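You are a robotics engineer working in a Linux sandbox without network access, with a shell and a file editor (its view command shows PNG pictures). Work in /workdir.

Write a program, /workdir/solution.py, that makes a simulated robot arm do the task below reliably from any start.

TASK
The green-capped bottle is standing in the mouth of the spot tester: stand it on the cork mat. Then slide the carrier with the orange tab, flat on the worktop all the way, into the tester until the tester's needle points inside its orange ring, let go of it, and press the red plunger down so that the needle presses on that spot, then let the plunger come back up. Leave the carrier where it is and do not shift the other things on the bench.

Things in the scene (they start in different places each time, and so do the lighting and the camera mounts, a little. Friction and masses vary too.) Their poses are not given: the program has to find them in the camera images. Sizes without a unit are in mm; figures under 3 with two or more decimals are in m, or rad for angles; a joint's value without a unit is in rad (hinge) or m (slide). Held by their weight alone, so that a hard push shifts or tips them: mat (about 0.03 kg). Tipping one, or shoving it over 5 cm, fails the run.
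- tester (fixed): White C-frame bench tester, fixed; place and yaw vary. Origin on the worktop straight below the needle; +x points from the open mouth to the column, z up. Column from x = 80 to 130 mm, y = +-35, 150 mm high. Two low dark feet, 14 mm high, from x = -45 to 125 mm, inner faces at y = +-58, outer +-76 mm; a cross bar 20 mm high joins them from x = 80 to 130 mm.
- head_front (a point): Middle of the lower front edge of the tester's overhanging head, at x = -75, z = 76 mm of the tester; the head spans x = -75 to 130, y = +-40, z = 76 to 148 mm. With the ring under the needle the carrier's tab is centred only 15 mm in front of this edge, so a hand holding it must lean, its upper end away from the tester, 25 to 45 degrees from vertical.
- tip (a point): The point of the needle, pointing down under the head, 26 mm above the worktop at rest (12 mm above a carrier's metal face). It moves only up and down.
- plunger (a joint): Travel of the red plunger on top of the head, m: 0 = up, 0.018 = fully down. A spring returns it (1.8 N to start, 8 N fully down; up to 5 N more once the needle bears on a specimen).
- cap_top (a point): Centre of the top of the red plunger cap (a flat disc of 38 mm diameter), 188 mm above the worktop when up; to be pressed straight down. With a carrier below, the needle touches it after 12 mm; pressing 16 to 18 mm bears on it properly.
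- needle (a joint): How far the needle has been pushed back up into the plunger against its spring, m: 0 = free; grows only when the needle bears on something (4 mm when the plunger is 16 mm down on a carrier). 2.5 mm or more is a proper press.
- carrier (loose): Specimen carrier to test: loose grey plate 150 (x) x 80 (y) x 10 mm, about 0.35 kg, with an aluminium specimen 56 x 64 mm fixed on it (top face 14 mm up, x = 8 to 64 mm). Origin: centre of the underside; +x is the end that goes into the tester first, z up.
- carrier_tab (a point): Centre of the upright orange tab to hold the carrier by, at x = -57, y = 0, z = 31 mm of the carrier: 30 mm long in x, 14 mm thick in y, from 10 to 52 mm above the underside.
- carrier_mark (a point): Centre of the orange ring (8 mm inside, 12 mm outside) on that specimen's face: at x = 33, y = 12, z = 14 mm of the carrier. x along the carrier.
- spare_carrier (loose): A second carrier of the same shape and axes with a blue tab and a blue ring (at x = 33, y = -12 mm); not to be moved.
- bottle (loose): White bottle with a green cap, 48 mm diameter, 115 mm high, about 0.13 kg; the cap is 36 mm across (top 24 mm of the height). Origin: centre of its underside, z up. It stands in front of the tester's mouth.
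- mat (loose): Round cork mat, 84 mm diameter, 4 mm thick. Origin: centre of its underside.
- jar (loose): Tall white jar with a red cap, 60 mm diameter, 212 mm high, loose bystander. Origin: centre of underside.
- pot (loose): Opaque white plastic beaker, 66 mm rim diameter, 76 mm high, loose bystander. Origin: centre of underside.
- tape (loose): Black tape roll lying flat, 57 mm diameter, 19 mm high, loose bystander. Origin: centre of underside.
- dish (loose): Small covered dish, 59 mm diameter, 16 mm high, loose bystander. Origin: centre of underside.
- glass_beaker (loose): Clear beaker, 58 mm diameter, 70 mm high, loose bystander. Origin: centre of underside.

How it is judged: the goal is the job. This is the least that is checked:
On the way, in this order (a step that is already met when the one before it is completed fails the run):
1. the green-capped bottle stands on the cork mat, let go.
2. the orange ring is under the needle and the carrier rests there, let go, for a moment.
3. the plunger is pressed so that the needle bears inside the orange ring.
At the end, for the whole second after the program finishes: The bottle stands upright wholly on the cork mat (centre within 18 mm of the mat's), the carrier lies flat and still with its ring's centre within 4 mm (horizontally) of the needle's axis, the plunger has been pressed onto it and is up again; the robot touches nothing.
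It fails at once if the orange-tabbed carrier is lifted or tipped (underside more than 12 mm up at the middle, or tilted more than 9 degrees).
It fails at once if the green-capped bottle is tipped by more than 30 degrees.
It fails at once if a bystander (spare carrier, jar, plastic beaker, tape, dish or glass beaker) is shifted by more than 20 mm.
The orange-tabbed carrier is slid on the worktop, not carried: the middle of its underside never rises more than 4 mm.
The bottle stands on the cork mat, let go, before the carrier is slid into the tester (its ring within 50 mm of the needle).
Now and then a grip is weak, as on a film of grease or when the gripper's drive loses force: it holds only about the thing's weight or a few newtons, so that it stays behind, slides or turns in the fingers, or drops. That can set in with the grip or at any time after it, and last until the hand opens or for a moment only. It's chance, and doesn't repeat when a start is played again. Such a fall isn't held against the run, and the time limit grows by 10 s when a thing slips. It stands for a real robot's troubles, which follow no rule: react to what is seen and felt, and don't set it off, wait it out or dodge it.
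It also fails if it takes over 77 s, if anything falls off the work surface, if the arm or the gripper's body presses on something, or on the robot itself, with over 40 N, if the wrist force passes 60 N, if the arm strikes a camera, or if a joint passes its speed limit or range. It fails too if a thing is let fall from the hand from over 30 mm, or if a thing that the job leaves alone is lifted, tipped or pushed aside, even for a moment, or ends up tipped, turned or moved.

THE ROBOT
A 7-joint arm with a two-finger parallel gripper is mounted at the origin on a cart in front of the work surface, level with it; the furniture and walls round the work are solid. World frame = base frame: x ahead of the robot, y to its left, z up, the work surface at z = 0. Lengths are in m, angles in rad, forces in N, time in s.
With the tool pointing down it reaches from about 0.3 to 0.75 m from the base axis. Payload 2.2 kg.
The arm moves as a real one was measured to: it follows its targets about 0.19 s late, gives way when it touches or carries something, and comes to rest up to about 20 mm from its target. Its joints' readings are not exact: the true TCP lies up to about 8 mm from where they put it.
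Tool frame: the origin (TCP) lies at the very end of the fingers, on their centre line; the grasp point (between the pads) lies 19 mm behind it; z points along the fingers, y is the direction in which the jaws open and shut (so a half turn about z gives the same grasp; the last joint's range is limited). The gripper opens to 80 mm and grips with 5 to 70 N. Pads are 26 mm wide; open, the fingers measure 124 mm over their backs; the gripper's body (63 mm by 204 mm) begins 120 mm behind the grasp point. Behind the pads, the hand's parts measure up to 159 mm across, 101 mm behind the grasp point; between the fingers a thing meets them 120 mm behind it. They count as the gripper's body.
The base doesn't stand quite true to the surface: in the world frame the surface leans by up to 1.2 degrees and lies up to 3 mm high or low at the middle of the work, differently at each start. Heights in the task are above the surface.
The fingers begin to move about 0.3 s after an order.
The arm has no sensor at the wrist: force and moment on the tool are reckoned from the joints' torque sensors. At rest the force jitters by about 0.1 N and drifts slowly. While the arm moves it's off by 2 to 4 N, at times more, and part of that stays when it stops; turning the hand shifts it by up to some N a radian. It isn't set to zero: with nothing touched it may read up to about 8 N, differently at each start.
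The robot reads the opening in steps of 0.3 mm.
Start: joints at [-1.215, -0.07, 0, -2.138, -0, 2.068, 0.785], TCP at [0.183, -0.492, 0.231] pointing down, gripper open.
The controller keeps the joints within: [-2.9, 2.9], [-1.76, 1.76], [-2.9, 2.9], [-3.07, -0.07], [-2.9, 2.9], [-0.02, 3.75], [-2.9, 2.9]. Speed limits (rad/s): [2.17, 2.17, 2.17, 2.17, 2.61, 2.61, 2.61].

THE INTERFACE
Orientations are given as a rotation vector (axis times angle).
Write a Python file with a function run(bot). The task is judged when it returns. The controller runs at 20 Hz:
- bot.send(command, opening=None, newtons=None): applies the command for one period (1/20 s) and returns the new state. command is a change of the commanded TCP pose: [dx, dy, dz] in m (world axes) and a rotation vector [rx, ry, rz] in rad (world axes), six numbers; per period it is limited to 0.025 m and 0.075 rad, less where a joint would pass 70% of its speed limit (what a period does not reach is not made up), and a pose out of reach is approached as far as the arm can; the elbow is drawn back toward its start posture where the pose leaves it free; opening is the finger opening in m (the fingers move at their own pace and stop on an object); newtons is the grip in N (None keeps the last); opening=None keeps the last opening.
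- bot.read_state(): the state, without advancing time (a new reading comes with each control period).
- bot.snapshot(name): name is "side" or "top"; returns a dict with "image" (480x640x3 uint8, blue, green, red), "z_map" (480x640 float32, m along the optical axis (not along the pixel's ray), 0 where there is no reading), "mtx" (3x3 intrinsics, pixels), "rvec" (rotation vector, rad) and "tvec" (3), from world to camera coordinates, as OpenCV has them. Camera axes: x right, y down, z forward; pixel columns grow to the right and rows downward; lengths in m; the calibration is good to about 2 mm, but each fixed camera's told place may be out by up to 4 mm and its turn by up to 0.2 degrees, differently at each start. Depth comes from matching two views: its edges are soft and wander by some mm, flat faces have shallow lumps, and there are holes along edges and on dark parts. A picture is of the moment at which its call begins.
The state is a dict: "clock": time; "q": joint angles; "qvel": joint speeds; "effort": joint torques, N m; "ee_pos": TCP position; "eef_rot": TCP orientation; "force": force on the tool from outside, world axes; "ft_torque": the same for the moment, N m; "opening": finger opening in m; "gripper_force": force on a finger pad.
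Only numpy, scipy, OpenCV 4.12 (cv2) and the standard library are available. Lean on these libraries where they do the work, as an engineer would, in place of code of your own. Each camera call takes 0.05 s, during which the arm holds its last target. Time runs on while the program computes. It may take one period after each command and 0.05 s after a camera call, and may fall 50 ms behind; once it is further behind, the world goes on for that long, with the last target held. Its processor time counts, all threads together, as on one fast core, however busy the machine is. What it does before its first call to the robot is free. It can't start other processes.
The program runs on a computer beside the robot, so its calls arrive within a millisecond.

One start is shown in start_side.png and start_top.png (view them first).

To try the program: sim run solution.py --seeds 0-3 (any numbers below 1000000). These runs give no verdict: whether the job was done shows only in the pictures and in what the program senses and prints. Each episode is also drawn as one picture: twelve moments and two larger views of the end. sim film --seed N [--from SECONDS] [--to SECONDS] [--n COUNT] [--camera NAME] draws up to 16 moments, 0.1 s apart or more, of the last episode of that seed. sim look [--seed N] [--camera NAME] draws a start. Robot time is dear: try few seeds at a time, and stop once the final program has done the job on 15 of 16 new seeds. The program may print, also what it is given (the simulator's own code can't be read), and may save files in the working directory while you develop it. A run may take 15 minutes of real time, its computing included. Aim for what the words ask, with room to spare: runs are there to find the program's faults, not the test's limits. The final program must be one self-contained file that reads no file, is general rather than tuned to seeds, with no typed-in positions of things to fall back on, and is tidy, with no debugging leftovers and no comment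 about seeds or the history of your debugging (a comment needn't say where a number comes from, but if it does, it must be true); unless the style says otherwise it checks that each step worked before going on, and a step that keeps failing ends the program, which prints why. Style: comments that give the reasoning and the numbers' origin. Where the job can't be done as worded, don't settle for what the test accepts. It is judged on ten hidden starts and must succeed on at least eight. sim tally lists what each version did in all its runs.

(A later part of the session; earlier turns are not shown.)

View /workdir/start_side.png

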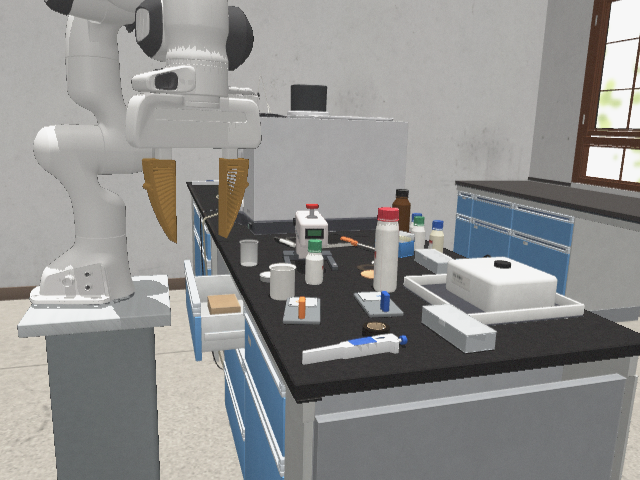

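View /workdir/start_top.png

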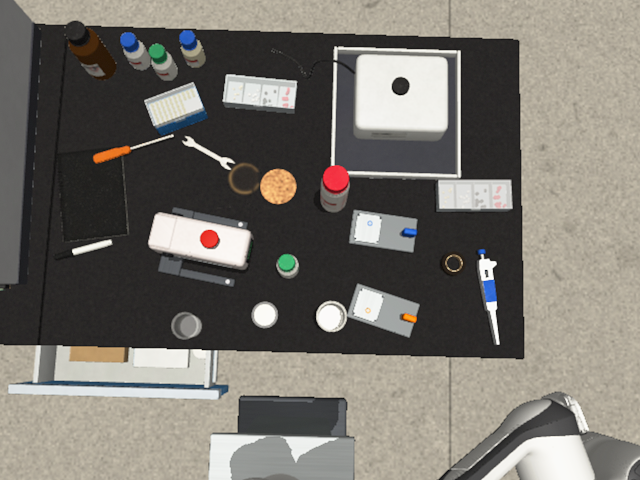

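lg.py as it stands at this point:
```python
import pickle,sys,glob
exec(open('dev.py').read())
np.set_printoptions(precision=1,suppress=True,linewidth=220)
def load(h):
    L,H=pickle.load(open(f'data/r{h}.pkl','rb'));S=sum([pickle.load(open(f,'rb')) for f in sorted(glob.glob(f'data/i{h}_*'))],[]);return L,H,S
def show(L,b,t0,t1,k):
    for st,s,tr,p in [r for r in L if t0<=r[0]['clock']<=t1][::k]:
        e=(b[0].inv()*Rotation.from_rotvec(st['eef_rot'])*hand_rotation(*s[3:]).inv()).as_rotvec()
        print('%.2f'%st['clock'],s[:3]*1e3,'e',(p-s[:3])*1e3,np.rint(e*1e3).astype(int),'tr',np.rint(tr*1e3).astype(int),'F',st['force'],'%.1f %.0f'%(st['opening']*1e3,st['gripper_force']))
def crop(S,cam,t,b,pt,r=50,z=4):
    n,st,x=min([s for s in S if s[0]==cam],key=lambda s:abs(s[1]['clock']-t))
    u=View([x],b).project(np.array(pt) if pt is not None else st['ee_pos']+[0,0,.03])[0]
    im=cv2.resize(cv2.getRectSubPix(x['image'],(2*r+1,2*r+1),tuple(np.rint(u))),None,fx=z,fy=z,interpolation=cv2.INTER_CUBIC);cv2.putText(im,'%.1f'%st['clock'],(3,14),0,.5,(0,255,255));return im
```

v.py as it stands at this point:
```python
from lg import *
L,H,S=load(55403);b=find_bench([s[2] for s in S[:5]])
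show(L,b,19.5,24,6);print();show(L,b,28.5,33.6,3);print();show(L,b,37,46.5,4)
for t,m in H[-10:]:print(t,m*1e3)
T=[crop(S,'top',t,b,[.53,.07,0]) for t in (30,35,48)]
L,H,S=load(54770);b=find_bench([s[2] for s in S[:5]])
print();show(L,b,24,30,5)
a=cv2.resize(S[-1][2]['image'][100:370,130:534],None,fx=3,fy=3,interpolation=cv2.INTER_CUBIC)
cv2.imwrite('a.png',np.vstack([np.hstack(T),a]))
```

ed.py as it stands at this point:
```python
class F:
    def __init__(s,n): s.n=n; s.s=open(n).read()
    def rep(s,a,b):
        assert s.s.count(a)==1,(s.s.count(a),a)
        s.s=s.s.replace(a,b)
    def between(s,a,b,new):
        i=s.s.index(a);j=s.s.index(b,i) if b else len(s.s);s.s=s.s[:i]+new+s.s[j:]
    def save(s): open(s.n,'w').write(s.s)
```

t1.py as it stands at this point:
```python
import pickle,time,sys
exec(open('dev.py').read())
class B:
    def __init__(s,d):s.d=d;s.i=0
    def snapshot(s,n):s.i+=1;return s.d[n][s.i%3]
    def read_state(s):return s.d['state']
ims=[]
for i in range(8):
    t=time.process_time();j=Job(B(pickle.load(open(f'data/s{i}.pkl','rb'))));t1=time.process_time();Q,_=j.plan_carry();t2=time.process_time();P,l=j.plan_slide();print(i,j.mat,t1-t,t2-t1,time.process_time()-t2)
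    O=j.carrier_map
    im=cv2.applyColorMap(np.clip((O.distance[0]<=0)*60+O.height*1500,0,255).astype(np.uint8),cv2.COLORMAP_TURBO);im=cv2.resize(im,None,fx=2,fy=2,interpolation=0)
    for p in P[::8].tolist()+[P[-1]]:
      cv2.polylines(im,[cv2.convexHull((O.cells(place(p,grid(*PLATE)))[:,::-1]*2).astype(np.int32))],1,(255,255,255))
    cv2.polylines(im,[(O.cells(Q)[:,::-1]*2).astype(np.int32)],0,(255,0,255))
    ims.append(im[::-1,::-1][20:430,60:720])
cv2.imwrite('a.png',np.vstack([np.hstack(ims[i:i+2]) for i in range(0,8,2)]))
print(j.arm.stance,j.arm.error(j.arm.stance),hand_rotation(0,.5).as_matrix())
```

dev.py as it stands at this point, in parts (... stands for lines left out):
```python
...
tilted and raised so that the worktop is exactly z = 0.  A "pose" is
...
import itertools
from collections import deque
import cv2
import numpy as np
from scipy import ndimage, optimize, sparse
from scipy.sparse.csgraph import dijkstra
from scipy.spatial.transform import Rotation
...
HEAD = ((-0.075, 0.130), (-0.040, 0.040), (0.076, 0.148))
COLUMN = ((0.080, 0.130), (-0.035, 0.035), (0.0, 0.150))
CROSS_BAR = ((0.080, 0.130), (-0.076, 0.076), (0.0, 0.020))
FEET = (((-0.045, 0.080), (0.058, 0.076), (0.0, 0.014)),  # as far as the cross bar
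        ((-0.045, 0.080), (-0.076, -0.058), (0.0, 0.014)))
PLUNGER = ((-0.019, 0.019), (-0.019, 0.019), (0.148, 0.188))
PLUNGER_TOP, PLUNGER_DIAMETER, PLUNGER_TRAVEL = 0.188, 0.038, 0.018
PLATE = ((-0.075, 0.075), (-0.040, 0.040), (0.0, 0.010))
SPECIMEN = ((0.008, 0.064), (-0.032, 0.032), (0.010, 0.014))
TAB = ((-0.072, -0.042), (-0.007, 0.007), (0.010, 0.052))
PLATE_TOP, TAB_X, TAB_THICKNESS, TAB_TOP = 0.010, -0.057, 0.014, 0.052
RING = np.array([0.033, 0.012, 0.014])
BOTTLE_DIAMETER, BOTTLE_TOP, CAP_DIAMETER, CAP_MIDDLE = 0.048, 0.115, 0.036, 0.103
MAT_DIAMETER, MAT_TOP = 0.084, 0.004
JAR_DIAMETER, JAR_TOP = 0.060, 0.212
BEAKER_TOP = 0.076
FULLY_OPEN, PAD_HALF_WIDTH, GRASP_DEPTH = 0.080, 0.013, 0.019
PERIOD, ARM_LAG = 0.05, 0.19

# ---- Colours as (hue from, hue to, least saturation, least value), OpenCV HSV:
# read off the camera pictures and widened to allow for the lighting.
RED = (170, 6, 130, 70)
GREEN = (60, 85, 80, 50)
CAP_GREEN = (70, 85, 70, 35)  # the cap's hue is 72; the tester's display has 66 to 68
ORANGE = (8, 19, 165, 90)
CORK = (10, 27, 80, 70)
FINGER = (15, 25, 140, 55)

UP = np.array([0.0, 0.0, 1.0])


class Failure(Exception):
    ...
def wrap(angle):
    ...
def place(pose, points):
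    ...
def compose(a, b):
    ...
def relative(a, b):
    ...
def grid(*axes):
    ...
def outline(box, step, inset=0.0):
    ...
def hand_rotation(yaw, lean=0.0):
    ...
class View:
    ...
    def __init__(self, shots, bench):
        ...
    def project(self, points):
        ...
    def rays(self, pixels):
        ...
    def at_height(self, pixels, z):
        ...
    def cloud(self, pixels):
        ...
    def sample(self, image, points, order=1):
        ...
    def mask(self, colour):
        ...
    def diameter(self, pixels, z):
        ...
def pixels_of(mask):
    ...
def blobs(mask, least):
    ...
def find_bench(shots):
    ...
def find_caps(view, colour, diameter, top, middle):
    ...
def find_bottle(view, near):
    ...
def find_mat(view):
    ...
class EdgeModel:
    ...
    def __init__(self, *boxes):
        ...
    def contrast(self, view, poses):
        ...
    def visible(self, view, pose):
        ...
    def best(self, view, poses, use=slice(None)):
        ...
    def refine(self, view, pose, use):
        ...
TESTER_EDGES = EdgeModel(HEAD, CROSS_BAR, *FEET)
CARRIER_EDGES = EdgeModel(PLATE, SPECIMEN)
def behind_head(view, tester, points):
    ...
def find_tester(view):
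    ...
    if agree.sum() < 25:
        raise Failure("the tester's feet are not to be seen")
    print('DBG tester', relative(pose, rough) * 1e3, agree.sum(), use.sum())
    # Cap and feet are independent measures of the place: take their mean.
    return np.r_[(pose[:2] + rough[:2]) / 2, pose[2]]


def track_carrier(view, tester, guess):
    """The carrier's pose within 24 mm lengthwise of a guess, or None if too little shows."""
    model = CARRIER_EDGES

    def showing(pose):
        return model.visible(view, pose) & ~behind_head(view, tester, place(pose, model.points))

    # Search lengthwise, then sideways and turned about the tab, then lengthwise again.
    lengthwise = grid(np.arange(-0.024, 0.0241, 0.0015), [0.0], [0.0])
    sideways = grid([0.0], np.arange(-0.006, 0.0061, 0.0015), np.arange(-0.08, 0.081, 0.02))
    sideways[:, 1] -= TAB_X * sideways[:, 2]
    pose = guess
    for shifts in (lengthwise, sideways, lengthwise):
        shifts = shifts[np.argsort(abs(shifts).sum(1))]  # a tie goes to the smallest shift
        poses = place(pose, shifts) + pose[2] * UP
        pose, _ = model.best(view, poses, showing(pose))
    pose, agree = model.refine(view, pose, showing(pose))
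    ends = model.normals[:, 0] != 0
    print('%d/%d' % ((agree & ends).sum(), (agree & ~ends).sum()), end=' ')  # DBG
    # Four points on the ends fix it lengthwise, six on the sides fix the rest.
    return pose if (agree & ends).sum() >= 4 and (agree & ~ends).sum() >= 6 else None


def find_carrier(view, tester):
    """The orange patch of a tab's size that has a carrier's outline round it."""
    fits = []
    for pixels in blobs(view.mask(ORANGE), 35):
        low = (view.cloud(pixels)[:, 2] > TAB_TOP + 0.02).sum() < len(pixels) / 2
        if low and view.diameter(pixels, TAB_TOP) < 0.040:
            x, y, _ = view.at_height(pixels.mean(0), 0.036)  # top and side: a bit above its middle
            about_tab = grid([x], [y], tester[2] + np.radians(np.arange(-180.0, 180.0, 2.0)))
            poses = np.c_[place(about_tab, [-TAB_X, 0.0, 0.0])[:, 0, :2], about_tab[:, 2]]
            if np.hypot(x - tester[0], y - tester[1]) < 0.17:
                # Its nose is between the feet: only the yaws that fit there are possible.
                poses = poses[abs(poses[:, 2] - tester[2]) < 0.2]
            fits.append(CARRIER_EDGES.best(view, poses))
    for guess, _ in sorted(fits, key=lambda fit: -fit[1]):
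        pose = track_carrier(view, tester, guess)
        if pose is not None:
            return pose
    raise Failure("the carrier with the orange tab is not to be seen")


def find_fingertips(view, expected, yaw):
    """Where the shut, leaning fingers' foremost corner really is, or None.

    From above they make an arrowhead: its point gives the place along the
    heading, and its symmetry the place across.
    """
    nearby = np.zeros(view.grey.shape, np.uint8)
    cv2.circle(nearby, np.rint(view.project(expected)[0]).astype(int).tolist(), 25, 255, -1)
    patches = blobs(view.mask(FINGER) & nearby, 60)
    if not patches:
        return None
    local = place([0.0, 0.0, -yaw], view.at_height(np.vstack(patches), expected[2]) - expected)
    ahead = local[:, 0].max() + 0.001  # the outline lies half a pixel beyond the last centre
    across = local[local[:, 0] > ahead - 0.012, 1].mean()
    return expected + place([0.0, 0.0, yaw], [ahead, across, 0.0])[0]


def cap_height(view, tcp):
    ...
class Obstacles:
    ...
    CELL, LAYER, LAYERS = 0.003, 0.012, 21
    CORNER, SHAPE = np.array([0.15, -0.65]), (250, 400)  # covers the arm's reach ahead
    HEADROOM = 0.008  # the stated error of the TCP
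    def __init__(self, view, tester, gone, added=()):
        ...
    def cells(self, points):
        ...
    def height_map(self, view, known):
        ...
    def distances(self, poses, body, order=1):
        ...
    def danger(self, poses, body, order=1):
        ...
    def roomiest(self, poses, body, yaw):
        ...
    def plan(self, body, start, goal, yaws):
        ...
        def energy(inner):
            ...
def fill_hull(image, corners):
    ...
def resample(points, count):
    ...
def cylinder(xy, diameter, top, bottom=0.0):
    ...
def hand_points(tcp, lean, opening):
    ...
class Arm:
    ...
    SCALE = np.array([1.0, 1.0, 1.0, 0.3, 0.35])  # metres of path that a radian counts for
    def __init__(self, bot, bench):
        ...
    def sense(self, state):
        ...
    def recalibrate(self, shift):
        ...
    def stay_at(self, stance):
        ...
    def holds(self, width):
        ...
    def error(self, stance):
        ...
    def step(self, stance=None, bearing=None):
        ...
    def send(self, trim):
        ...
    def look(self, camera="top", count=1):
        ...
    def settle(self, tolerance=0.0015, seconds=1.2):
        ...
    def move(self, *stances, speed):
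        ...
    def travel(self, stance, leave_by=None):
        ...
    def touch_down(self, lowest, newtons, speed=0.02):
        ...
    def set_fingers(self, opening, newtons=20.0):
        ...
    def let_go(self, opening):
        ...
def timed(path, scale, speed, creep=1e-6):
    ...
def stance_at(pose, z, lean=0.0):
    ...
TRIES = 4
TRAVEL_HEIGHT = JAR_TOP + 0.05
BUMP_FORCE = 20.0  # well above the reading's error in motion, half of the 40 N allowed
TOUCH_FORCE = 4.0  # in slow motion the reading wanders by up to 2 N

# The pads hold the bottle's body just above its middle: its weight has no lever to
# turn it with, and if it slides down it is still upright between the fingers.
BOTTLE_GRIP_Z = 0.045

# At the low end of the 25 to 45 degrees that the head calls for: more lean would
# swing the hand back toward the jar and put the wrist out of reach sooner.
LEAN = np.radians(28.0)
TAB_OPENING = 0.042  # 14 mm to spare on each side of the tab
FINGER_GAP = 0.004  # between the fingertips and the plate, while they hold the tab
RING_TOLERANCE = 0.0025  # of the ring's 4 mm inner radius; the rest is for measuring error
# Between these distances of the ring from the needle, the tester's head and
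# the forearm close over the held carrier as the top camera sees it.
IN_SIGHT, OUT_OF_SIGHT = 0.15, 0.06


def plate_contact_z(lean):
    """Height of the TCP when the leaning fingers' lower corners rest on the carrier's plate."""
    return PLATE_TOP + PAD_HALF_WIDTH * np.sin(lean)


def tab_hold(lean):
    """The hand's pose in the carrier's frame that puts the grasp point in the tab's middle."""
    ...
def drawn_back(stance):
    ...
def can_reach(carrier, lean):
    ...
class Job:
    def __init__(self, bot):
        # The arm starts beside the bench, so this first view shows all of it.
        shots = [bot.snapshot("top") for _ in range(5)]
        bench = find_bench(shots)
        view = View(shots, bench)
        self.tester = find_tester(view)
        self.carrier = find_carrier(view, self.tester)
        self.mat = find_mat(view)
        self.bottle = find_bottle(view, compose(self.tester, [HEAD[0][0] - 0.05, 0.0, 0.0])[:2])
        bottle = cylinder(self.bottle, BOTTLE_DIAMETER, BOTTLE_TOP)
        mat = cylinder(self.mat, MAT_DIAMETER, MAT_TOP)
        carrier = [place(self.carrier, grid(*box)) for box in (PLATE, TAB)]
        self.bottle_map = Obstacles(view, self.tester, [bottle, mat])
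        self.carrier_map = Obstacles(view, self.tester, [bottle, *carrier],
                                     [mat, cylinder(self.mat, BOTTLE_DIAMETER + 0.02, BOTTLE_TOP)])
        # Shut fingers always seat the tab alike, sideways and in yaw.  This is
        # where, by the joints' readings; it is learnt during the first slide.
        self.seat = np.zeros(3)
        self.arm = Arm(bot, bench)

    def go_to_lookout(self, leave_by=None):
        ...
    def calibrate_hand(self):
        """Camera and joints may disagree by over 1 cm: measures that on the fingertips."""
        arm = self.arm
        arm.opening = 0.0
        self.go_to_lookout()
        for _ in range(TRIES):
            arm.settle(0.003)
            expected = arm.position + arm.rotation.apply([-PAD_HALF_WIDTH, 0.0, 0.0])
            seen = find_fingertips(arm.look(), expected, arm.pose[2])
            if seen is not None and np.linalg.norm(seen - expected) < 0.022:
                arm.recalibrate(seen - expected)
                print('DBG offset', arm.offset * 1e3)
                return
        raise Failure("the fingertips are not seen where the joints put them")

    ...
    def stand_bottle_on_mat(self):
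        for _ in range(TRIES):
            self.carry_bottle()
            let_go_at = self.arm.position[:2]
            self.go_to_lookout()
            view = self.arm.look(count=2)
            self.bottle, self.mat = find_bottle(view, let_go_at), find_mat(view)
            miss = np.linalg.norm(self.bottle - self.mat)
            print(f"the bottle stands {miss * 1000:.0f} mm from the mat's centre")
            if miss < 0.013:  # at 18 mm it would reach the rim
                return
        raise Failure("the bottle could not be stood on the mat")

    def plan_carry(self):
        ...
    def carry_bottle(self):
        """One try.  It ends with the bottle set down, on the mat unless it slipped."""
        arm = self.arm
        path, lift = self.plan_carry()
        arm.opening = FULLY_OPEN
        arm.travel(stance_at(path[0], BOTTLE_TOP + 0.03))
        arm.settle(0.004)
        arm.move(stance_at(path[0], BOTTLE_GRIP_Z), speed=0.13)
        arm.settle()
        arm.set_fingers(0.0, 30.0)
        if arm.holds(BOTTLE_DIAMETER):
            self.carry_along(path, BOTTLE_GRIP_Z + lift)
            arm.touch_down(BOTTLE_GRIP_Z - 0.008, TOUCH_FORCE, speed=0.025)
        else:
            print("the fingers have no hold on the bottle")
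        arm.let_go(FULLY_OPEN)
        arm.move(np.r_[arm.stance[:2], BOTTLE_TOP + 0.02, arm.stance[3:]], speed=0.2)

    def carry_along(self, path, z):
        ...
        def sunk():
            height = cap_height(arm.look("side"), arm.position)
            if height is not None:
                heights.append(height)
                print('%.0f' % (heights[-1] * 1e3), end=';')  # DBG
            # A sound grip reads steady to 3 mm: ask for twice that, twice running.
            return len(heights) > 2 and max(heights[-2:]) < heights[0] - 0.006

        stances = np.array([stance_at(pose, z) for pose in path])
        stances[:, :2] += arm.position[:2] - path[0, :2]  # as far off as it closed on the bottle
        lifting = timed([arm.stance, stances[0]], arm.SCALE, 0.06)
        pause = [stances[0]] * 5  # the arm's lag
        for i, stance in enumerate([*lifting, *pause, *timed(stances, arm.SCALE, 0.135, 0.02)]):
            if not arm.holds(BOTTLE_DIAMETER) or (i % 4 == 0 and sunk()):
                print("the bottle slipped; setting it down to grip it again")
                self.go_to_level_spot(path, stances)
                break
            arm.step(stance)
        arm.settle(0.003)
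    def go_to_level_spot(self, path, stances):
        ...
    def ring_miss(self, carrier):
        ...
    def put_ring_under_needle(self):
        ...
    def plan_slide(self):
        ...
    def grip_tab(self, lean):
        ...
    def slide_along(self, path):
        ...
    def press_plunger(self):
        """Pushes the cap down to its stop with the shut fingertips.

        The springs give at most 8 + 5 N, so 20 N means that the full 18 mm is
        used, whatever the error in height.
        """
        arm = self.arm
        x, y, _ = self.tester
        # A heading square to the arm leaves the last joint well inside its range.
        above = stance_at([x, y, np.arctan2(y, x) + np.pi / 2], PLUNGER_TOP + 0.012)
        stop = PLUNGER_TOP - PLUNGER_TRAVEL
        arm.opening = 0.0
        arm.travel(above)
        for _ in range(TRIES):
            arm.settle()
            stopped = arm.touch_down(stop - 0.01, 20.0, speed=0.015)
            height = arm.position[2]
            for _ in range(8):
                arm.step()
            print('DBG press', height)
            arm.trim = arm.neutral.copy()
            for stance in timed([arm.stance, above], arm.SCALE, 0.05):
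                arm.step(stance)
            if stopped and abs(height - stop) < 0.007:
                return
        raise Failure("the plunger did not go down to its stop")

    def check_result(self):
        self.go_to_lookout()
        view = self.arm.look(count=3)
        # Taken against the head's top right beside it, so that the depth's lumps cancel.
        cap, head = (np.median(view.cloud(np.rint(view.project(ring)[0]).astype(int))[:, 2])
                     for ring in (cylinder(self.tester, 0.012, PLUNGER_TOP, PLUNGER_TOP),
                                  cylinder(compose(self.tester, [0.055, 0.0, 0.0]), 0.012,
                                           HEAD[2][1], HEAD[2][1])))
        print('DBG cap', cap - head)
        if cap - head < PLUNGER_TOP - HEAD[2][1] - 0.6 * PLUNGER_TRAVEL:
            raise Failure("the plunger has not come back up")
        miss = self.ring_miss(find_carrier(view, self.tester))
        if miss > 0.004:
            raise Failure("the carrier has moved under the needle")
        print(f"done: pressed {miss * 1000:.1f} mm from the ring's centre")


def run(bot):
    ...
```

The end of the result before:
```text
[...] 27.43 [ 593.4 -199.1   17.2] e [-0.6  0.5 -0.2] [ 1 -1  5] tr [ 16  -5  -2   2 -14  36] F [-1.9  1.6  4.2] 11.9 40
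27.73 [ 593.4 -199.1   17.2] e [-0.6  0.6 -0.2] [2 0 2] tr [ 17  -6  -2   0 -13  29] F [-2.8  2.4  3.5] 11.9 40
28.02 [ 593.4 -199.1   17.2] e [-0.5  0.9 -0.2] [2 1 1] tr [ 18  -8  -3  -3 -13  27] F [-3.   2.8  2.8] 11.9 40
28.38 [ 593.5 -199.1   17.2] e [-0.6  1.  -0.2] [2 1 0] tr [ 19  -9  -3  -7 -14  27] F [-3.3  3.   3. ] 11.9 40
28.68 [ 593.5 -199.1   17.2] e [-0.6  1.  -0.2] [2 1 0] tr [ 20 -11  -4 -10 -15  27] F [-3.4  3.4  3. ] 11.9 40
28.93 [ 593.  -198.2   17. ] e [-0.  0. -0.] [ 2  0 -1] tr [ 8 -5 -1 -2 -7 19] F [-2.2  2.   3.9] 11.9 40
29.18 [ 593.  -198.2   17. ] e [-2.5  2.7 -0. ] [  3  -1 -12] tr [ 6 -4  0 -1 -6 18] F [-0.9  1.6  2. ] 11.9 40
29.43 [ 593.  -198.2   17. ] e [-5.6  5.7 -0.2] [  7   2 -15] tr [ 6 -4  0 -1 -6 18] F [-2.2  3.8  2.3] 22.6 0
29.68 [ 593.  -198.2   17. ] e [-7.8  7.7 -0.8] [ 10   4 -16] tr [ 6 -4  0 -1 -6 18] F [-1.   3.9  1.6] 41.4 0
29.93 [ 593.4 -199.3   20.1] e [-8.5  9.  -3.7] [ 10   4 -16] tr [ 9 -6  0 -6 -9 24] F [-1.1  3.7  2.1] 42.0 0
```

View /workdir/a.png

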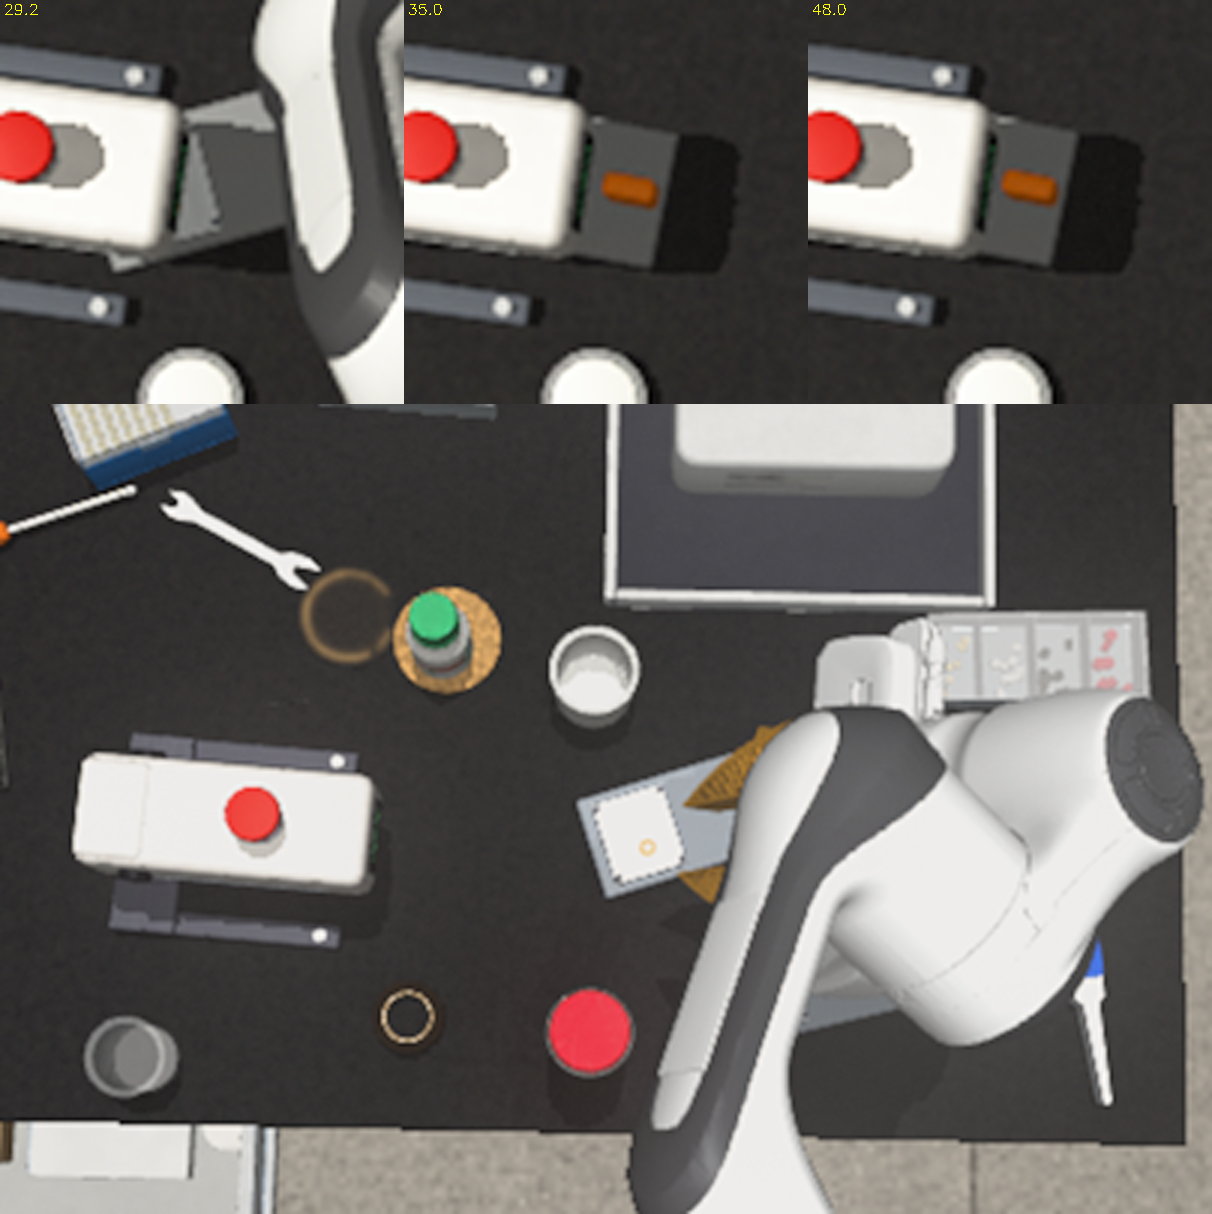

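```bash
cd /workdir; cat > v.py <<'E'
from lg import *
for h in (55403,54770):
  L,H,S=load(h);b=find_bench([s[2] for s in S[:5]])
  v=View([s[2] for s in S[:5]],b);m=find_mat(v);B=find_bottle(v,np.array([.53,0]))
  k=[i for i,s in enumerate(S) if s[0]=='side'];w=View([S[k[-1]+1][2]],b)
  G=[r for r in L if r[0]['gripper_force']>25 and r[0]['opening']>.04]
  print('close',(G[0][3][:2]-B)*1e3,'release',(G[-1][3][:2]-m)*1e3,'result',(find_bottle(w,m)-m)*1e3,'mat',(find_mat(w)-m)*1e3)
show(L,b,17,21,4)
E
python3 v.py; grep -n "def \|^class " dev.py | sed -n '45,200p'; sed -n '/def put_ring_under_needle/,/# -* plunger/p' dev.py
```

```text
close [-0.5 -2.5] release [-3.5 -2.5] result [-8.5  2.5] mat [0. 0.]
close [-0.3 -2.8] release [-3.  -2.9] result [-9.2  3.4] mat [0. 0.]
17.02 [ 550.3 -181.3  262. ] e [-22.3  24.   -1.6] [ 13  -1 -68] tr [ -1   5   3  20 -15   3] F [0.4 3.1 0.7] 79.9 0
17.23 [ 587.  -223.3  262. ] e [-48.8  55.5   4.9] [  39  -13 -141] tr [  0   3   2  12 -10   2] F [-2.5  5.4  2.5] 64.4 0
17.43 [ 617.8 -258.5  244.3] e [-55.2  60.6  23.3] [  45    8 -157] tr [ 1  2  2  8 -7  1] F [-1.1  5.5  4.5] 45.0 0
17.62 [ 630.8 -273.4  192.8] e [-46.   48.5  45.5] [  33   19 -110] tr [ 1  2  1  6 -6  1] F [-1.1  4.1  1.4] 42.0 0
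17.82 [ 631.3 -273.9  121. ] e [-21.1  24.9  83.7] [ 12   4 -64] tr [ 1  1  1  5 -5  0] F [-1.4  3.7  2.1] 42.0 0
18.02 [ 631.3 -273.9   76.9] e [-11.7  15.5  63.6] [ 10   7 -54] tr [ 1  1  1  4 -5  0] F [-2.2  3.7  0.6] 42.0 0
18.23 [ 631.3 -273.9   66. ] e [-11.1  15.   12.1] [ 16  14 -50] tr [  4  -2   2  -2 -10  11] F [-1.2  5.4  1.5] 42.0 0
18.43 [ 631.3 -273.9   66. ] e [-10.   13.8  -2.7] [  8   4 -36] tr [ 10  -7   5 -13 -21  34] F [-1.9  5.3  1.9] 42.0 0
18.62 [ 631.3 -273.9   66. ] e [-4.1  8.6  5.1] [ -9 -14 -18] tr [ 14 -13   3 -15 -18  54] F [-2.6  4.9  1.9] 42.0 0
18.82 [ 631.3 -273.9   66. ] e [-1.8  4.5  8.2] [-8 -6 -5] tr [ 16 -17  -2  -5  -7  65] F [-1.6  4.1  1.5] 42.0 0
19.02 [ 631.3 -273.8   65.5] e [-1.2  1.   0.2] [ 2  2 -2] tr [ 18 -19  -5  -2  -5  70] F [-1.9  4.7  1.4] 42.0 0
19.23 [ 630.5 -271.6   59.8] e [ 2.4 -3.8  0.4] [ 3 -1  1] tr [ 18 -19  -1  -6  -7  71] F [-1.   5.8  2.3] 42.0 0
19.43 [ 629.  -266.8   47.4] e [ 5.  -6.7 13.2] [4 0 7] tr [ 15 -17   1 -10  -5  68] F [0.2 4.5 3.7] 42.0 0
19.62 [ 627.5 -262.    35.1] e [ 5.6 -7.6 16.7] [ 3 -1  3] tr [ 12 -15  -1 -16  -5  61] F [-0.7  3.9  2.8] 42.0 0
19.82 [ 626.8 -259.8   29.3] e [ 2.8 -4.   3.6] [ 3  2 -2] tr [ 10 -13   0 -20  -5  59] F [-1.3  4.1  3.5] 42.0 0
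20.02 [ 626.7 -259.7   28.9] e [-1.   1.2 -2.6] [1 3 0] tr [ 10 -14   3 -23  -9  61] F [-1.6  5.4  2.3] 42.0 0
20.23 [ 626.7 -259.7   28.9] e [-1.3  1.3  3.3] [-5 -2  2] tr [ 12 -15   2 -22 -11  59] F [-1.2  5.4  3. ] 42.0 0
20.43 [ 626.7 -259.7   28.9] e [-1.6  0.7  4.3] [-4  0  1] tr [ 13 -17  -1 -15  -8  56] F [-1.9  5.6  3. ] 42.0 0
20.62 [ 626.7 -259.7   28.9] e [-2.9  0.5  2.6] [ 0  1 -1] tr [ 15 -17  -4 -12  -9  56] F [-1.7  3.6  3.1] 42.0 0
20.82 [ 626.7 -259.7   28.9] e [-3.7  1.5 -0.1] [3 4 0] tr [ 18 -19  -5 -14 -12  57] F [-1.7  4.6  2.5] 42.0 0
489:        def energy(inner):
507:def fill_hull(image, corners):
511:def resample(points, count):
517:def cylinder(xy, diameter, top, bottom=0.0):
523:def hand_points(tcp, lean, opening):
539:class Arm:
549:    def __init__(self, bot, bench):
558:    def sense(self, state):
567:    def recalibrate(self, shift):
573:    def stay_at(self, stance):
578:    def holds(self, width):
583:    def error(self, stance):
587:    def step(self, stance=None, bearing=None):
614:    def send(self, trim):
622:    def look(self, camera="top", count=1):
627:    def settle(self, tolerance=0.0015, seconds=1.2):
637:    def move(self, *stances, speed):
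648:    def travel(self, stance, leave_by=None):
656:    def touch_down(self, lowest, newtons, speed=0.02):
670:    def set_fingers(self, opening, newtons=20.0):
684:    def let_go(self, opening):
691:def timed(path, scale, speed, creep=1e-6):
706:def stance_at(pose, z, lean=0.0):
732:def plate_contact_z(lean):
737:def tab_hold(lean):
742:def drawn_back(stance):
747:def can_reach(carrier, lean):
760:class Job:
761:    def __init__(self, bot):
781:    def go_to_lookout(self, leave_by=None):
786:    def calibrate_hand(self):
803:    def stand_bottle_on_mat(self):
816:    def plan_carry(self):
835:    def carry_bottle(self):
853:    def carry_along(self, path, z):
862:        def sunk():
882:    def go_to_level_spot(self, path, stances):
896:    def ring_miss(self, carrier):
899:    def put_ring_under_needle(self):
924:    def plan_slide(self):
950:    def grip_tab(self, lean):
973:    def slide_along(self, path):
1020:    def press_plunger(self):
1047:    def check_result(self):
1064:def run(bot):
    def put_ring_under_needle(self):
        arm = self.arm
        for _ in range(TRIES + 1):  # one go may be spent on pulling it within reach
            path, lean = self.plan_slide()
            if self.grip_tab(lean):
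                self.slide_along(path)
            else:
                print("the fingers have no hold on the tab")
            released = arm.pose
            arm.let_go(TAB_OPENING)
            # Letting go may nudge it, so the look that counts is taken with the hand off it.
            if lean == LEAN and self.ring_miss(self.carrier) > IN_SIGHT:
                arm.move(drawn_back(arm.stance), speed=0.12)
                arm.settle(0.006)
            else:
                self.go_to_lookout(leave_by=drawn_back(arm.stance))
            self.carrier = find_carrier(arm.look(count=3), self.tester)
            print('DBG ring', relative(self.tester, compose(self.carrier, RING * [1, 1, 0])) * 1e3, arm.state['clock'])
            print(f"the ring lies {self.ring_miss(self.carrier) * 1000:.1f} mm from the needle")
            if self.ring_miss(self.carrier) < RING_TOLERANCE:
                return
            if self.ring_miss(self.carrier) < 0.008:  # a near miss tells how it sat at the end
                self.seat[1:] = relative(self.carrier, released)[1:]
        raise Failure("the ring could not be brought under the needle")

    def plan_slide(self):
        """The carrier's path and the hand's lean.

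        A carrier too far away for the full lean is held more upright, and
        slid only until the full lean can reach it.
        """
        lean = next((a for a in np.linspace(LEAN, 0.0, 15) if can_reach(self.carrier, a)), None)
        if lean is None:
            raise Failure("the carrier is out of reach")
        tcp = tab_hold(lean) + (plate_contact_z(lean) + FINGER_GAP) * UP
        body = np.vstack([outline(PLATE, 0.012)[0], hand_points(tcp, lean, TAB_OPENING)])
        # With the ring in place the plate is 6 mm from one foot, which leaves it
        # a few degrees to turn by.
        about_ring = self.tester + grid([0.0], [0.0], np.radians(np.arange(-3.0, 3.1)))
        goals = np.c_[place(about_ring, -RING)[:, 0, :2], about_ring[:, 2]]
        yaws = self.tester[2] + np.radians(np.arange(-42.0, 43.0, 6.0))
        goal = self.carrier_map.roomiest(goals, body, self.tester[2])
        path, room = self.carrier_map.plan(body, self.carrier, goal, yaws)
        print('DBG slide', np.degrees(lean), room, self.carrier_map.distances(path, body[body[:, 2] > .1]).min())
        if room < 0.0:
            raise Failure("there is no clear way into the tester")
        if lean < LEAN:
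            too_far = [i for i, pose in enumerate(path) if not can_reach(pose, LEAN)]
            path = path[:too_far[-1] + 10]
        return path, lean

    def grip_tab(self, lean):
        """Feels for the plate, whose height the camera and joints give only to 1 cm, and grips."""
        arm = self.arm
        pose = compose(self.carrier, tab_hold(lean) + self.seat)
        contact = stance_at(pose, plate_contact_z(lean), lean)
        above = contact + [0.0, 0.0, 0.014, 0.0, 0.0]
        arm.opening = TAB_OPENING
        if arm.stance[2] < TRAVEL_HEIGHT / 2:  # still just over the tab from the last go
            arm.move(drawn_back(above), speed=0.12)
        else:
            arm.travel(drawn_back(above))
        arm.settle(0.004)
        arm.move(above, speed=0.08)
        arm.settle(0.002)
        if not arm.touch_down(contact[2] - 0.016, TOUCH_FORCE):
            return False
        arm.recalibrate((contact[2] - arm.position[2]) * UP)
        print('DBG offset', arm.offset * 1e3)
        arm.step(contact + [0.0, 0.0, FINGER_GAP, 0.0, 0.0])
        arm.settle()
        arm.set_fingers(0.0, 40.0)
        return arm.holds(TAB_THICKNESS)

    def slide_along(self, path):
        """Slides the held carrier along the path; stops early if it slips or is blocked.

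        The camera keeps measuring how the hand sits on the carrier, so the
        errors of the joints' readings and of the grip drop out.
        """
        arm = self.arm
        z, lean = arm.position[2], arm.stance[4]
        unloaded = arm.force
        hold = np.r_[relative(self.carrier, arm.pose)[0], self.seat[1:]]
        first_hold, unseen = None, 0
        poses = timed(path, np.array([1.0, 1.0, 0.15]), 0.085, creep=0.04)
        # Up to 1.5 s more at the goal, for the integrator to close the last millimetre.
        for i, pose in enumerate([*poses, *[path[-1]] * 30]):
            self.carrier = compose(arm.pose, relative(hold, np.zeros(3)))
            if i % 4 == 0 and self.ring_miss(self.carrier) > OUT_OF_SIGHT:
                seen = track_carrier(arm.look(), self.tester, self.carrier)
                if seen is None:
                    unseen += lean == LEAN and self.ring_miss(self.carrier) > IN_SIGHT
                else:
                    measured, unseen = relative(seen, arm.pose), 0
                    if first_hold is None:
                        first_hold = hold = measured
                    LOG.append((arm.state['clock'], measured))  # DBG
                    # With a sound grip it drifts by up to 5 mm and 15 mrad along the way.
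                    slip = measured - first_hold
                    if np.linalg.norm(slip[:2]) > 0.009 or abs(slip[2]) > 0.08:
                        print("the carrier slipped in the fingers")
                        break
                    hold = hold + 0.4 * (measured - hold)
                    self.seat[1:] = hold[1:]
            if unseen == 3 or not arm.holds(TAB_THICKNESS):
                print("the hold on the carrier is lost")
                break
            if np.linalg.norm(arm.force - unloaded) > BUMP_FORCE:
                print("the carrier is blocked")
                break
            to_go = place(path[-1], RING) - place(self.carrier, RING)
            if i > len(poses) + 3 and np.linalg.norm(to_go) < 0.0007:
                break
            # Bearing down with 3 N keeps it flat on the worktop.
            arm.step(stance_at(compose(pose, hold), z, lean), bearing=unloaded[2] + 3.0)
        print('DBG slid', arm.state['clock'], i - len(poses), first_hold, hold, relative(self.tester, compose(self.carrier, RING * [1, 1, 0])) * 1e3)
        arm.stay_at(stance_at(arm.pose, arm.position[2], lean))

    # --------------------------------------------------------------- plunger
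```

```bash
cd /workdir; python3 - <<'E'
from ed import F
f=F('dev.py')
f.rep('''def track_carrier(view, tester, guess):
    """The carrier's pose within 24 mm lengthwise of a guess,''','''def track_carrier(view, tester, guess, reach=0.024):
    """The carrier's pose within `reach` lengthwise of a guess,''')
f.rep("np.arange(-0.024, 0.0241, 0.0015)","np.arange(-reach, reach + 0.001, 0.0015)")
f.rep("track_carrier(view, tester, guess)\n","track_carrier(view, tester, guess, reach=0.009)\n")
f.rep("carrier's outline round it.","carrier's outline round it, or None.")
f.rep('''    raise Failure("the carrier with the orange tab is not to be seen")''',"    return None")
f.rep("        self.mat = find_mat(view)\n        self.bottle = find_bottle(view, c",'''        if self.carrier is None:
            raise Failure("the carrier with the orange tab is not to be seen")
        self.mat = find_mat(view)
        self.bottle = find_bottle(view, c''')
f.between("        self.carrier_map = Obstacles","    def calibrate_hand",'''        bottle_on_mat = cylinder(self.mat, BOTTLE_DIAMETER + 2 * MAT_TOLERANCE, BOTTLE_TOP)
        self.carrier_map = Obstacles(view, self.tester, [bottle, *carrier],
                                     [mat, bottle_on_mat, place(self.tester, grid(*END_STOP))])
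        # Shut fingers always square the tab up alike.  This is the yaw that the
        # joints then report, less the carrier's; it is measured during the slide.
        self.skew = 0.0
        self.arm = Arm(bot, bench)
        self.beside_bench = self.arm.stance
        # High up and leaning away, 30 cm out: the camera sees tester, mat and fingertips.
        self.lookout = stance_at(compose(self.tester, [-0.30, 0.0, 0.0]), TRAVEL_HEIGHT, LEAN)

''')
f.between("    def travel","    def touch_down",'''    def travel(self, stance):
        """Straight up, across above everything on the bench, and straight down to the stance."""
        corners = np.array([self.stance, stance])
        corners[:, 2] = TRAVEL_HEIGHT
        for corner in corners:  # the controller drops what it cannot reach; upright reaches further
            while corner[4] > 0.0 and not within_reach(corner):
                corner[4] -= 0.02
        self.move(*corners, stance, speed=0.36)

''')
f.between("def can_reach","class Job",'''def can_hold(carrier, lean):
    return within_reach(stance_at(compose(carrier, tab_hold(lean)), plate_contact_z(lean), lean))


''')
f.s=f.s.replace("can_reach(","can_hold(")
f.rep("def stance_at(",'''def within_reach(stance):
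    """Whether the arm can take this stance with its elbow still bent.

    The link sizes are those of a Franka Panda, which this arm resembles: the
    wrist's centre lies 0.317 m behind the TCP and 0.088 m aside, and at most
    0.719 m from the shoulder, which is 0.333 m up.
    """
    axis = hand_rotation(*stance[3:]).apply(UP)
    span = stance[:3] - 0.317 * axis - 0.333 * UP
    return np.hypot(span @ axis, np.linalg.norm(np.cross(span, axis)) - 0.088) < 0.675


def stance_at(''')
f.between("            released = arm.pose\n","    def plan_slide",'''            arm.let_go(TAB_OPENING)
            arm.move(drawn_back(arm.stance), speed=0.13)
            # Letting go may nudge it, so the look that counts is taken with the hand off it.
            believed, self.carrier = self.carrier, self.look_for_carrier()
            print('DBG ring', relative(self.tester, compose(self.carrier, RING * [1, 1, 0])) * 1e3, arm.state['clock'])
            print(f"the ring lies {self.ring_miss(self.carrier) * 1000:.1f} mm from the needle")
            if self.ring_miss(self.carrier) < RING_TOLERANCE:
                return
            surprise = relative(*(compose(c, tab_hold(lean)) for c in (believed, self.carrier)))
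            if not is_slip(surprise):
                # Sideways the tab cannot slip, so that part is the joints' error: learn it.
                arm.recalibrate(place([0.0, 0.0, believed[2]], [0.0, surprise[1], 0.0])[0])
                self.skew -= surprise[2]
        raise Failure("the ring could not be brought under the needle")

    def look_for_carrier(self):
        """From where the hand is, if that shows enough; or else with the arm out of the way."""
        arm = self.arm
        if self.ring_miss(self.carrier) > IN_SIGHT:
            arm.settle(0.006)
            seen = track_carrier(arm.look(), self.tester, self.carrier)
            if seen is not None:
                return seen
        for stance in (self.lookout, self.beside_bench):
            arm.travel(stance)
            seen = find_carrier(arm.look(count=3), self.tester)
            if seen is not None:
                return seen
        raise Failure("the carrier with the orange tab is no longer to be seen")

''')
f.rep("        goal = self.carrier_map.roomiest(goals, body, self.tester[2])\n","""        if self.ring_miss(self.carrier) < 0.012:  # a small correction goes straight there
            return np.array([self.carrier, goals[abs(goals[:, 2] - self.carrier[2]).argmin()]]), lean
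        goal = self.carrier_map.roomiest(goals, body, self.tester[2])
""")
f.rep("tab_hold(lean) + self.seat)","tab_hold(lean) + [0.0, 0.0, self.skew])")
f.between("    def slide_along","    # --------------------------------------------------------------- plunger",'''    def slide_along(self, path):
        """Slides the held carrier along the path; stops early if it slips or is blocked.

        Four times a second the camera compares the carrier with where the
        joints put it.  A small, slow drift is the joints' error and goes into
        the calibration, which then serves for the last stretch, out of sight.
        """
        arm = self.arm
        z, lean, unloaded = arm.position[2], arm.stance[4], arm.force
        along = relative(self.carrier, arm.pose)[0]
        inserting = self.ring_miss(path[-1]) < RING_TOLERANCE
        poses = timed(path, np.array([1.0, 1.0, 0.15]), 0.08, creep=0.05 if inserting else 0.01)
        at_first, unseen = None, 0
        # Up to 2.5 s more under the needle, for the integrator to close the last millimetre.
        for i, pose in enumerate([*poses, *[path[-1]] * (50 if inserting else 5)]):
            hold = np.array([along, 0.0, self.skew])
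            self.carrier = compose(arm.pose, relative(hold, np.zeros(3)))
            if i % 4 == 0 and self.ring_miss(self.carrier) > OUT_OF_SIGHT:
                seen = track_carrier(arm.look(), self.tester, self.carrier)
                if seen is None:
                    unseen += inserting and self.ring_miss(self.carrier) > IN_SIGHT
                else:
                    self.carrier, unseen = seen, 0
                    calibration = np.r_[arm.offset[:2], -self.skew]
                    surprise = compose(seen, hold) - arm.pose
                    if at_first is None:
                        at_first = calibration + surprise
                    LOG.append((arm.state['clock'], calibration + surprise))  # DBG
                    if is_slip(calibration + surprise - at_first):
                        print("the carrier slipped in the fingers")
                        self.set_calibration(at_first)
                        break
                    self.set_calibration(calibration + 0.5 * surprise)  # halves the noise
            if unseen == 3 or not arm.holds(TAB_THICKNESS):
                print("the hold on the carrier is lost")
                break
            if np.linalg.norm(arm.force - unloaded) > BUMP_FORCE:
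                print("the carrier is blocked")
                break
            if i > len(poses) + 3 and self.ring_miss(self.carrier) < 0.0007:
                break
            # Bearing down with 3 N keeps it flat on the worktop.
            arm.step(stance_at(compose(pose, hold), z, lean), bearing=unloaded[2] + 3.0)
        print('DBG slid', arm.state['clock'], i - len(poses), at_first, arm.offset, self.skew, relative(self.tester, compose(self.carrier, RING * [1, 1, 0])) * 1e3)
        arm.stay_at(stance_at(arm.pose, arm.position[2], lean))

    def set_calibration(self, calibration):
        self.arm.offset[:2], self.skew = calibration[:2], -calibration[2]
        self.arm.sense(self.arm.state)

''')
f.rep("def drawn_back(",'''def is_slip(drift):
    """With a sound grip, camera and joints drift apart by up to 5 mm and 15 mrad over a slide."""
    return np.linalg.norm(drift[:2]) > 0.009 or abs(drift[2]) > 0.06


def drawn_back(''')
f.s=f.s.replace("self.go_to_lookout()","self.arm.travel(self.lookout)")
f.rep("if miss < 0.013:  # at 18 mm it would reach the rim","if miss < MAT_TOLERANCE:")
f.rep("BOTTLE_GRIP_Z = 0.045\n","BOTTLE_GRIP_Z = 0.045\nMAT_TOLERANCE = 0.013  # at 18 mm the bottle would reach the rim; the mat is found to 2 mm\n")
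f.rep("IN_SIGHT, OUT_OF_SIGHT = 0.15, 0.06","""IN_SIGHT, OUT_OF_SIGHT = 0.15, 0.06
# An imagined wall 5 mm beyond where the carrier's nose ends up (75 - 33 mm past
# the needle), so that no path runs past the goal and back.
END_STOP = ((0.047, 0.080), (-0.058, 0.058), (0.0, 0.010))""")
f.rep("            arm.touch_down(BOTTLE_GRIP_Z - 0.008, TOUCH_FORCE, speed=0.025)\n","""            # Starting to sink swings the hand some 3 mm aside, so it steadies just over the mat.
            if not arm.touch_down(BOTTLE_GRIP_Z + MAT_TOP + 0.007, TOUCH_FORCE, speed=0.03):
                arm.settle()
                arm.touch_down(BOTTLE_GRIP_Z - 0.008, TOUCH_FORCE)
""")
f.rep("            arm.step(stance)\n        arm.settle(0.003)","            arm.step(stance)\n        arm.settle(0.005)")
f.rep("""        miss = self.ring_miss(find_carrier(view, self.tester))
        if miss > 0.004:
            raise Failure("the carrier has moved under the needle")
        print(f"done: pressed {miss * 1000:.1f}""","""        carrier = find_carrier(view, self.tester)
        if carrier is None or self.ring_miss(carrier) > 0.004:
            raise Failure("the ring is no longer seen to be under the needle")
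        print(f"done: pressed {self.ring_miss(carrier) * 1000:.1f}""")
f.rep("ORANGE = (8, 19, 165, 90)","ORANGE = (8, 19, 165, 70)")
f.rep("    print('%d/%d' % ((agree & ends).sum(), (agree & ~ends).sum()), end=' ')  # DBG","    if agree.sum() < 70: print('%d/%d' % ((agree & ends).sum(), (agree & ~ends).sum()), end=' ')  # DBG")
f.save()
E
rm data/i5*; OMP_NUM_THREADS=1 python3 t1.py | grep -E "slide|Error" ; cat dev.py wrap.py > try.py;  sim run try.py --seeds 6
```

```text
DBG slide 28.0 0.003977135837949617 0.036520570265900304
DBG slide 28.0 0.00403549165226358 0.017756300749083152
DBG slide 28.0 -0.0016939936236849418 -0.0016939936236849418
seed 6: ran (66.6 s, 1.6 s of it while the program computed)
  peaks (forces smoothed over 0.04 s; joint_speed as a share of its limit): {'wrist_N': 23.59, 'joint_speed': 0.51}
  printed:
    DBG tester [ 0.0072 -1.4989 10.982 ] 48 139
    DBG offset [2.7257 2.2321 0.    ]
    DBG ends [0.0472 0.0623]
    DBG carry 0.015 0.03486018428269765 [72.3935 72.3935]
    54;54;54;54;54;54;54;54;53;53;53;53;53;53;53;52;52;the bottle stands 7 mm from the mat's centre
    DBG slide 20.000000000000004 0.0036030258349198955 0.0190879532339914
    DBG offset [2.7257 2.2321 5.6049]
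    DBG slid 27.2333 4 [-0.0003  0.0011 -0.0201] [ 0.0016 -0.0026  0.0056] 0.02038400044478328 [-272.7454  -13.7982  447.8186]
    DBG ring [-272.3592  -13.2379  450.992 ] 29.1333
    the ring lies 272.7 mm from the needle
    DBG slide 28.0 0.0037913265965021053 0.013143028681466128
    DBG offset [ 1.4898 -2.6761  7.5795]
    12/45 13/34 10/19 DBG slid 41.8417 4 [ 0.0018 -0.0032 -0.0104] [-0.0003 -0.0051  0.0076] 0.0048337545138303906 [  0.5773  -0.3121 -19.5483]
    16/12 DBG ring [ -0.1619   2.4995 -15.0324] 45.1917
    the ring lies 2.5 mm from the needle
    DBG offset [-2.6824 -4.9017  8.2201]
    DBG slid 53.2417 4 None [-0.0027 -0.0049  0.0082] 0.0003178706307458423 [ -0.1758   0.1907 -17.143 ]
    15/12 DBG ring [-0.2774  1.508  -1.0054] 56.5917
    the ring lies 1.5 mm from the needle
    DBG press 0.17269127674526516
    DBG cap 0.03825405212247024
    15/12 done: pressed 1.5 mm from the ring's centre
    log 54770
seed 6 drawn, picture: /workdir/pics/film_16_6.png
1 run
Traceback (most recent call last):
  File "/workdir/t1.py", line 9, in <module>
    t=time.process_time();j=Job(B(pickle.load(open(f'data/s{i}.pkl','rb'))));t1=time.process_time();Q,_=j.plan_carry();t2=time.process_time();P,l=j.plan_slide();print(i,j.mat,t1-t,t2-t1,time.process_time()-t2)
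                                                                                                                                                  ~~~~~~~~~~~~^^
  File "<string>", line 976, in plan_slide
Failure: there is no clear way into the tester
```

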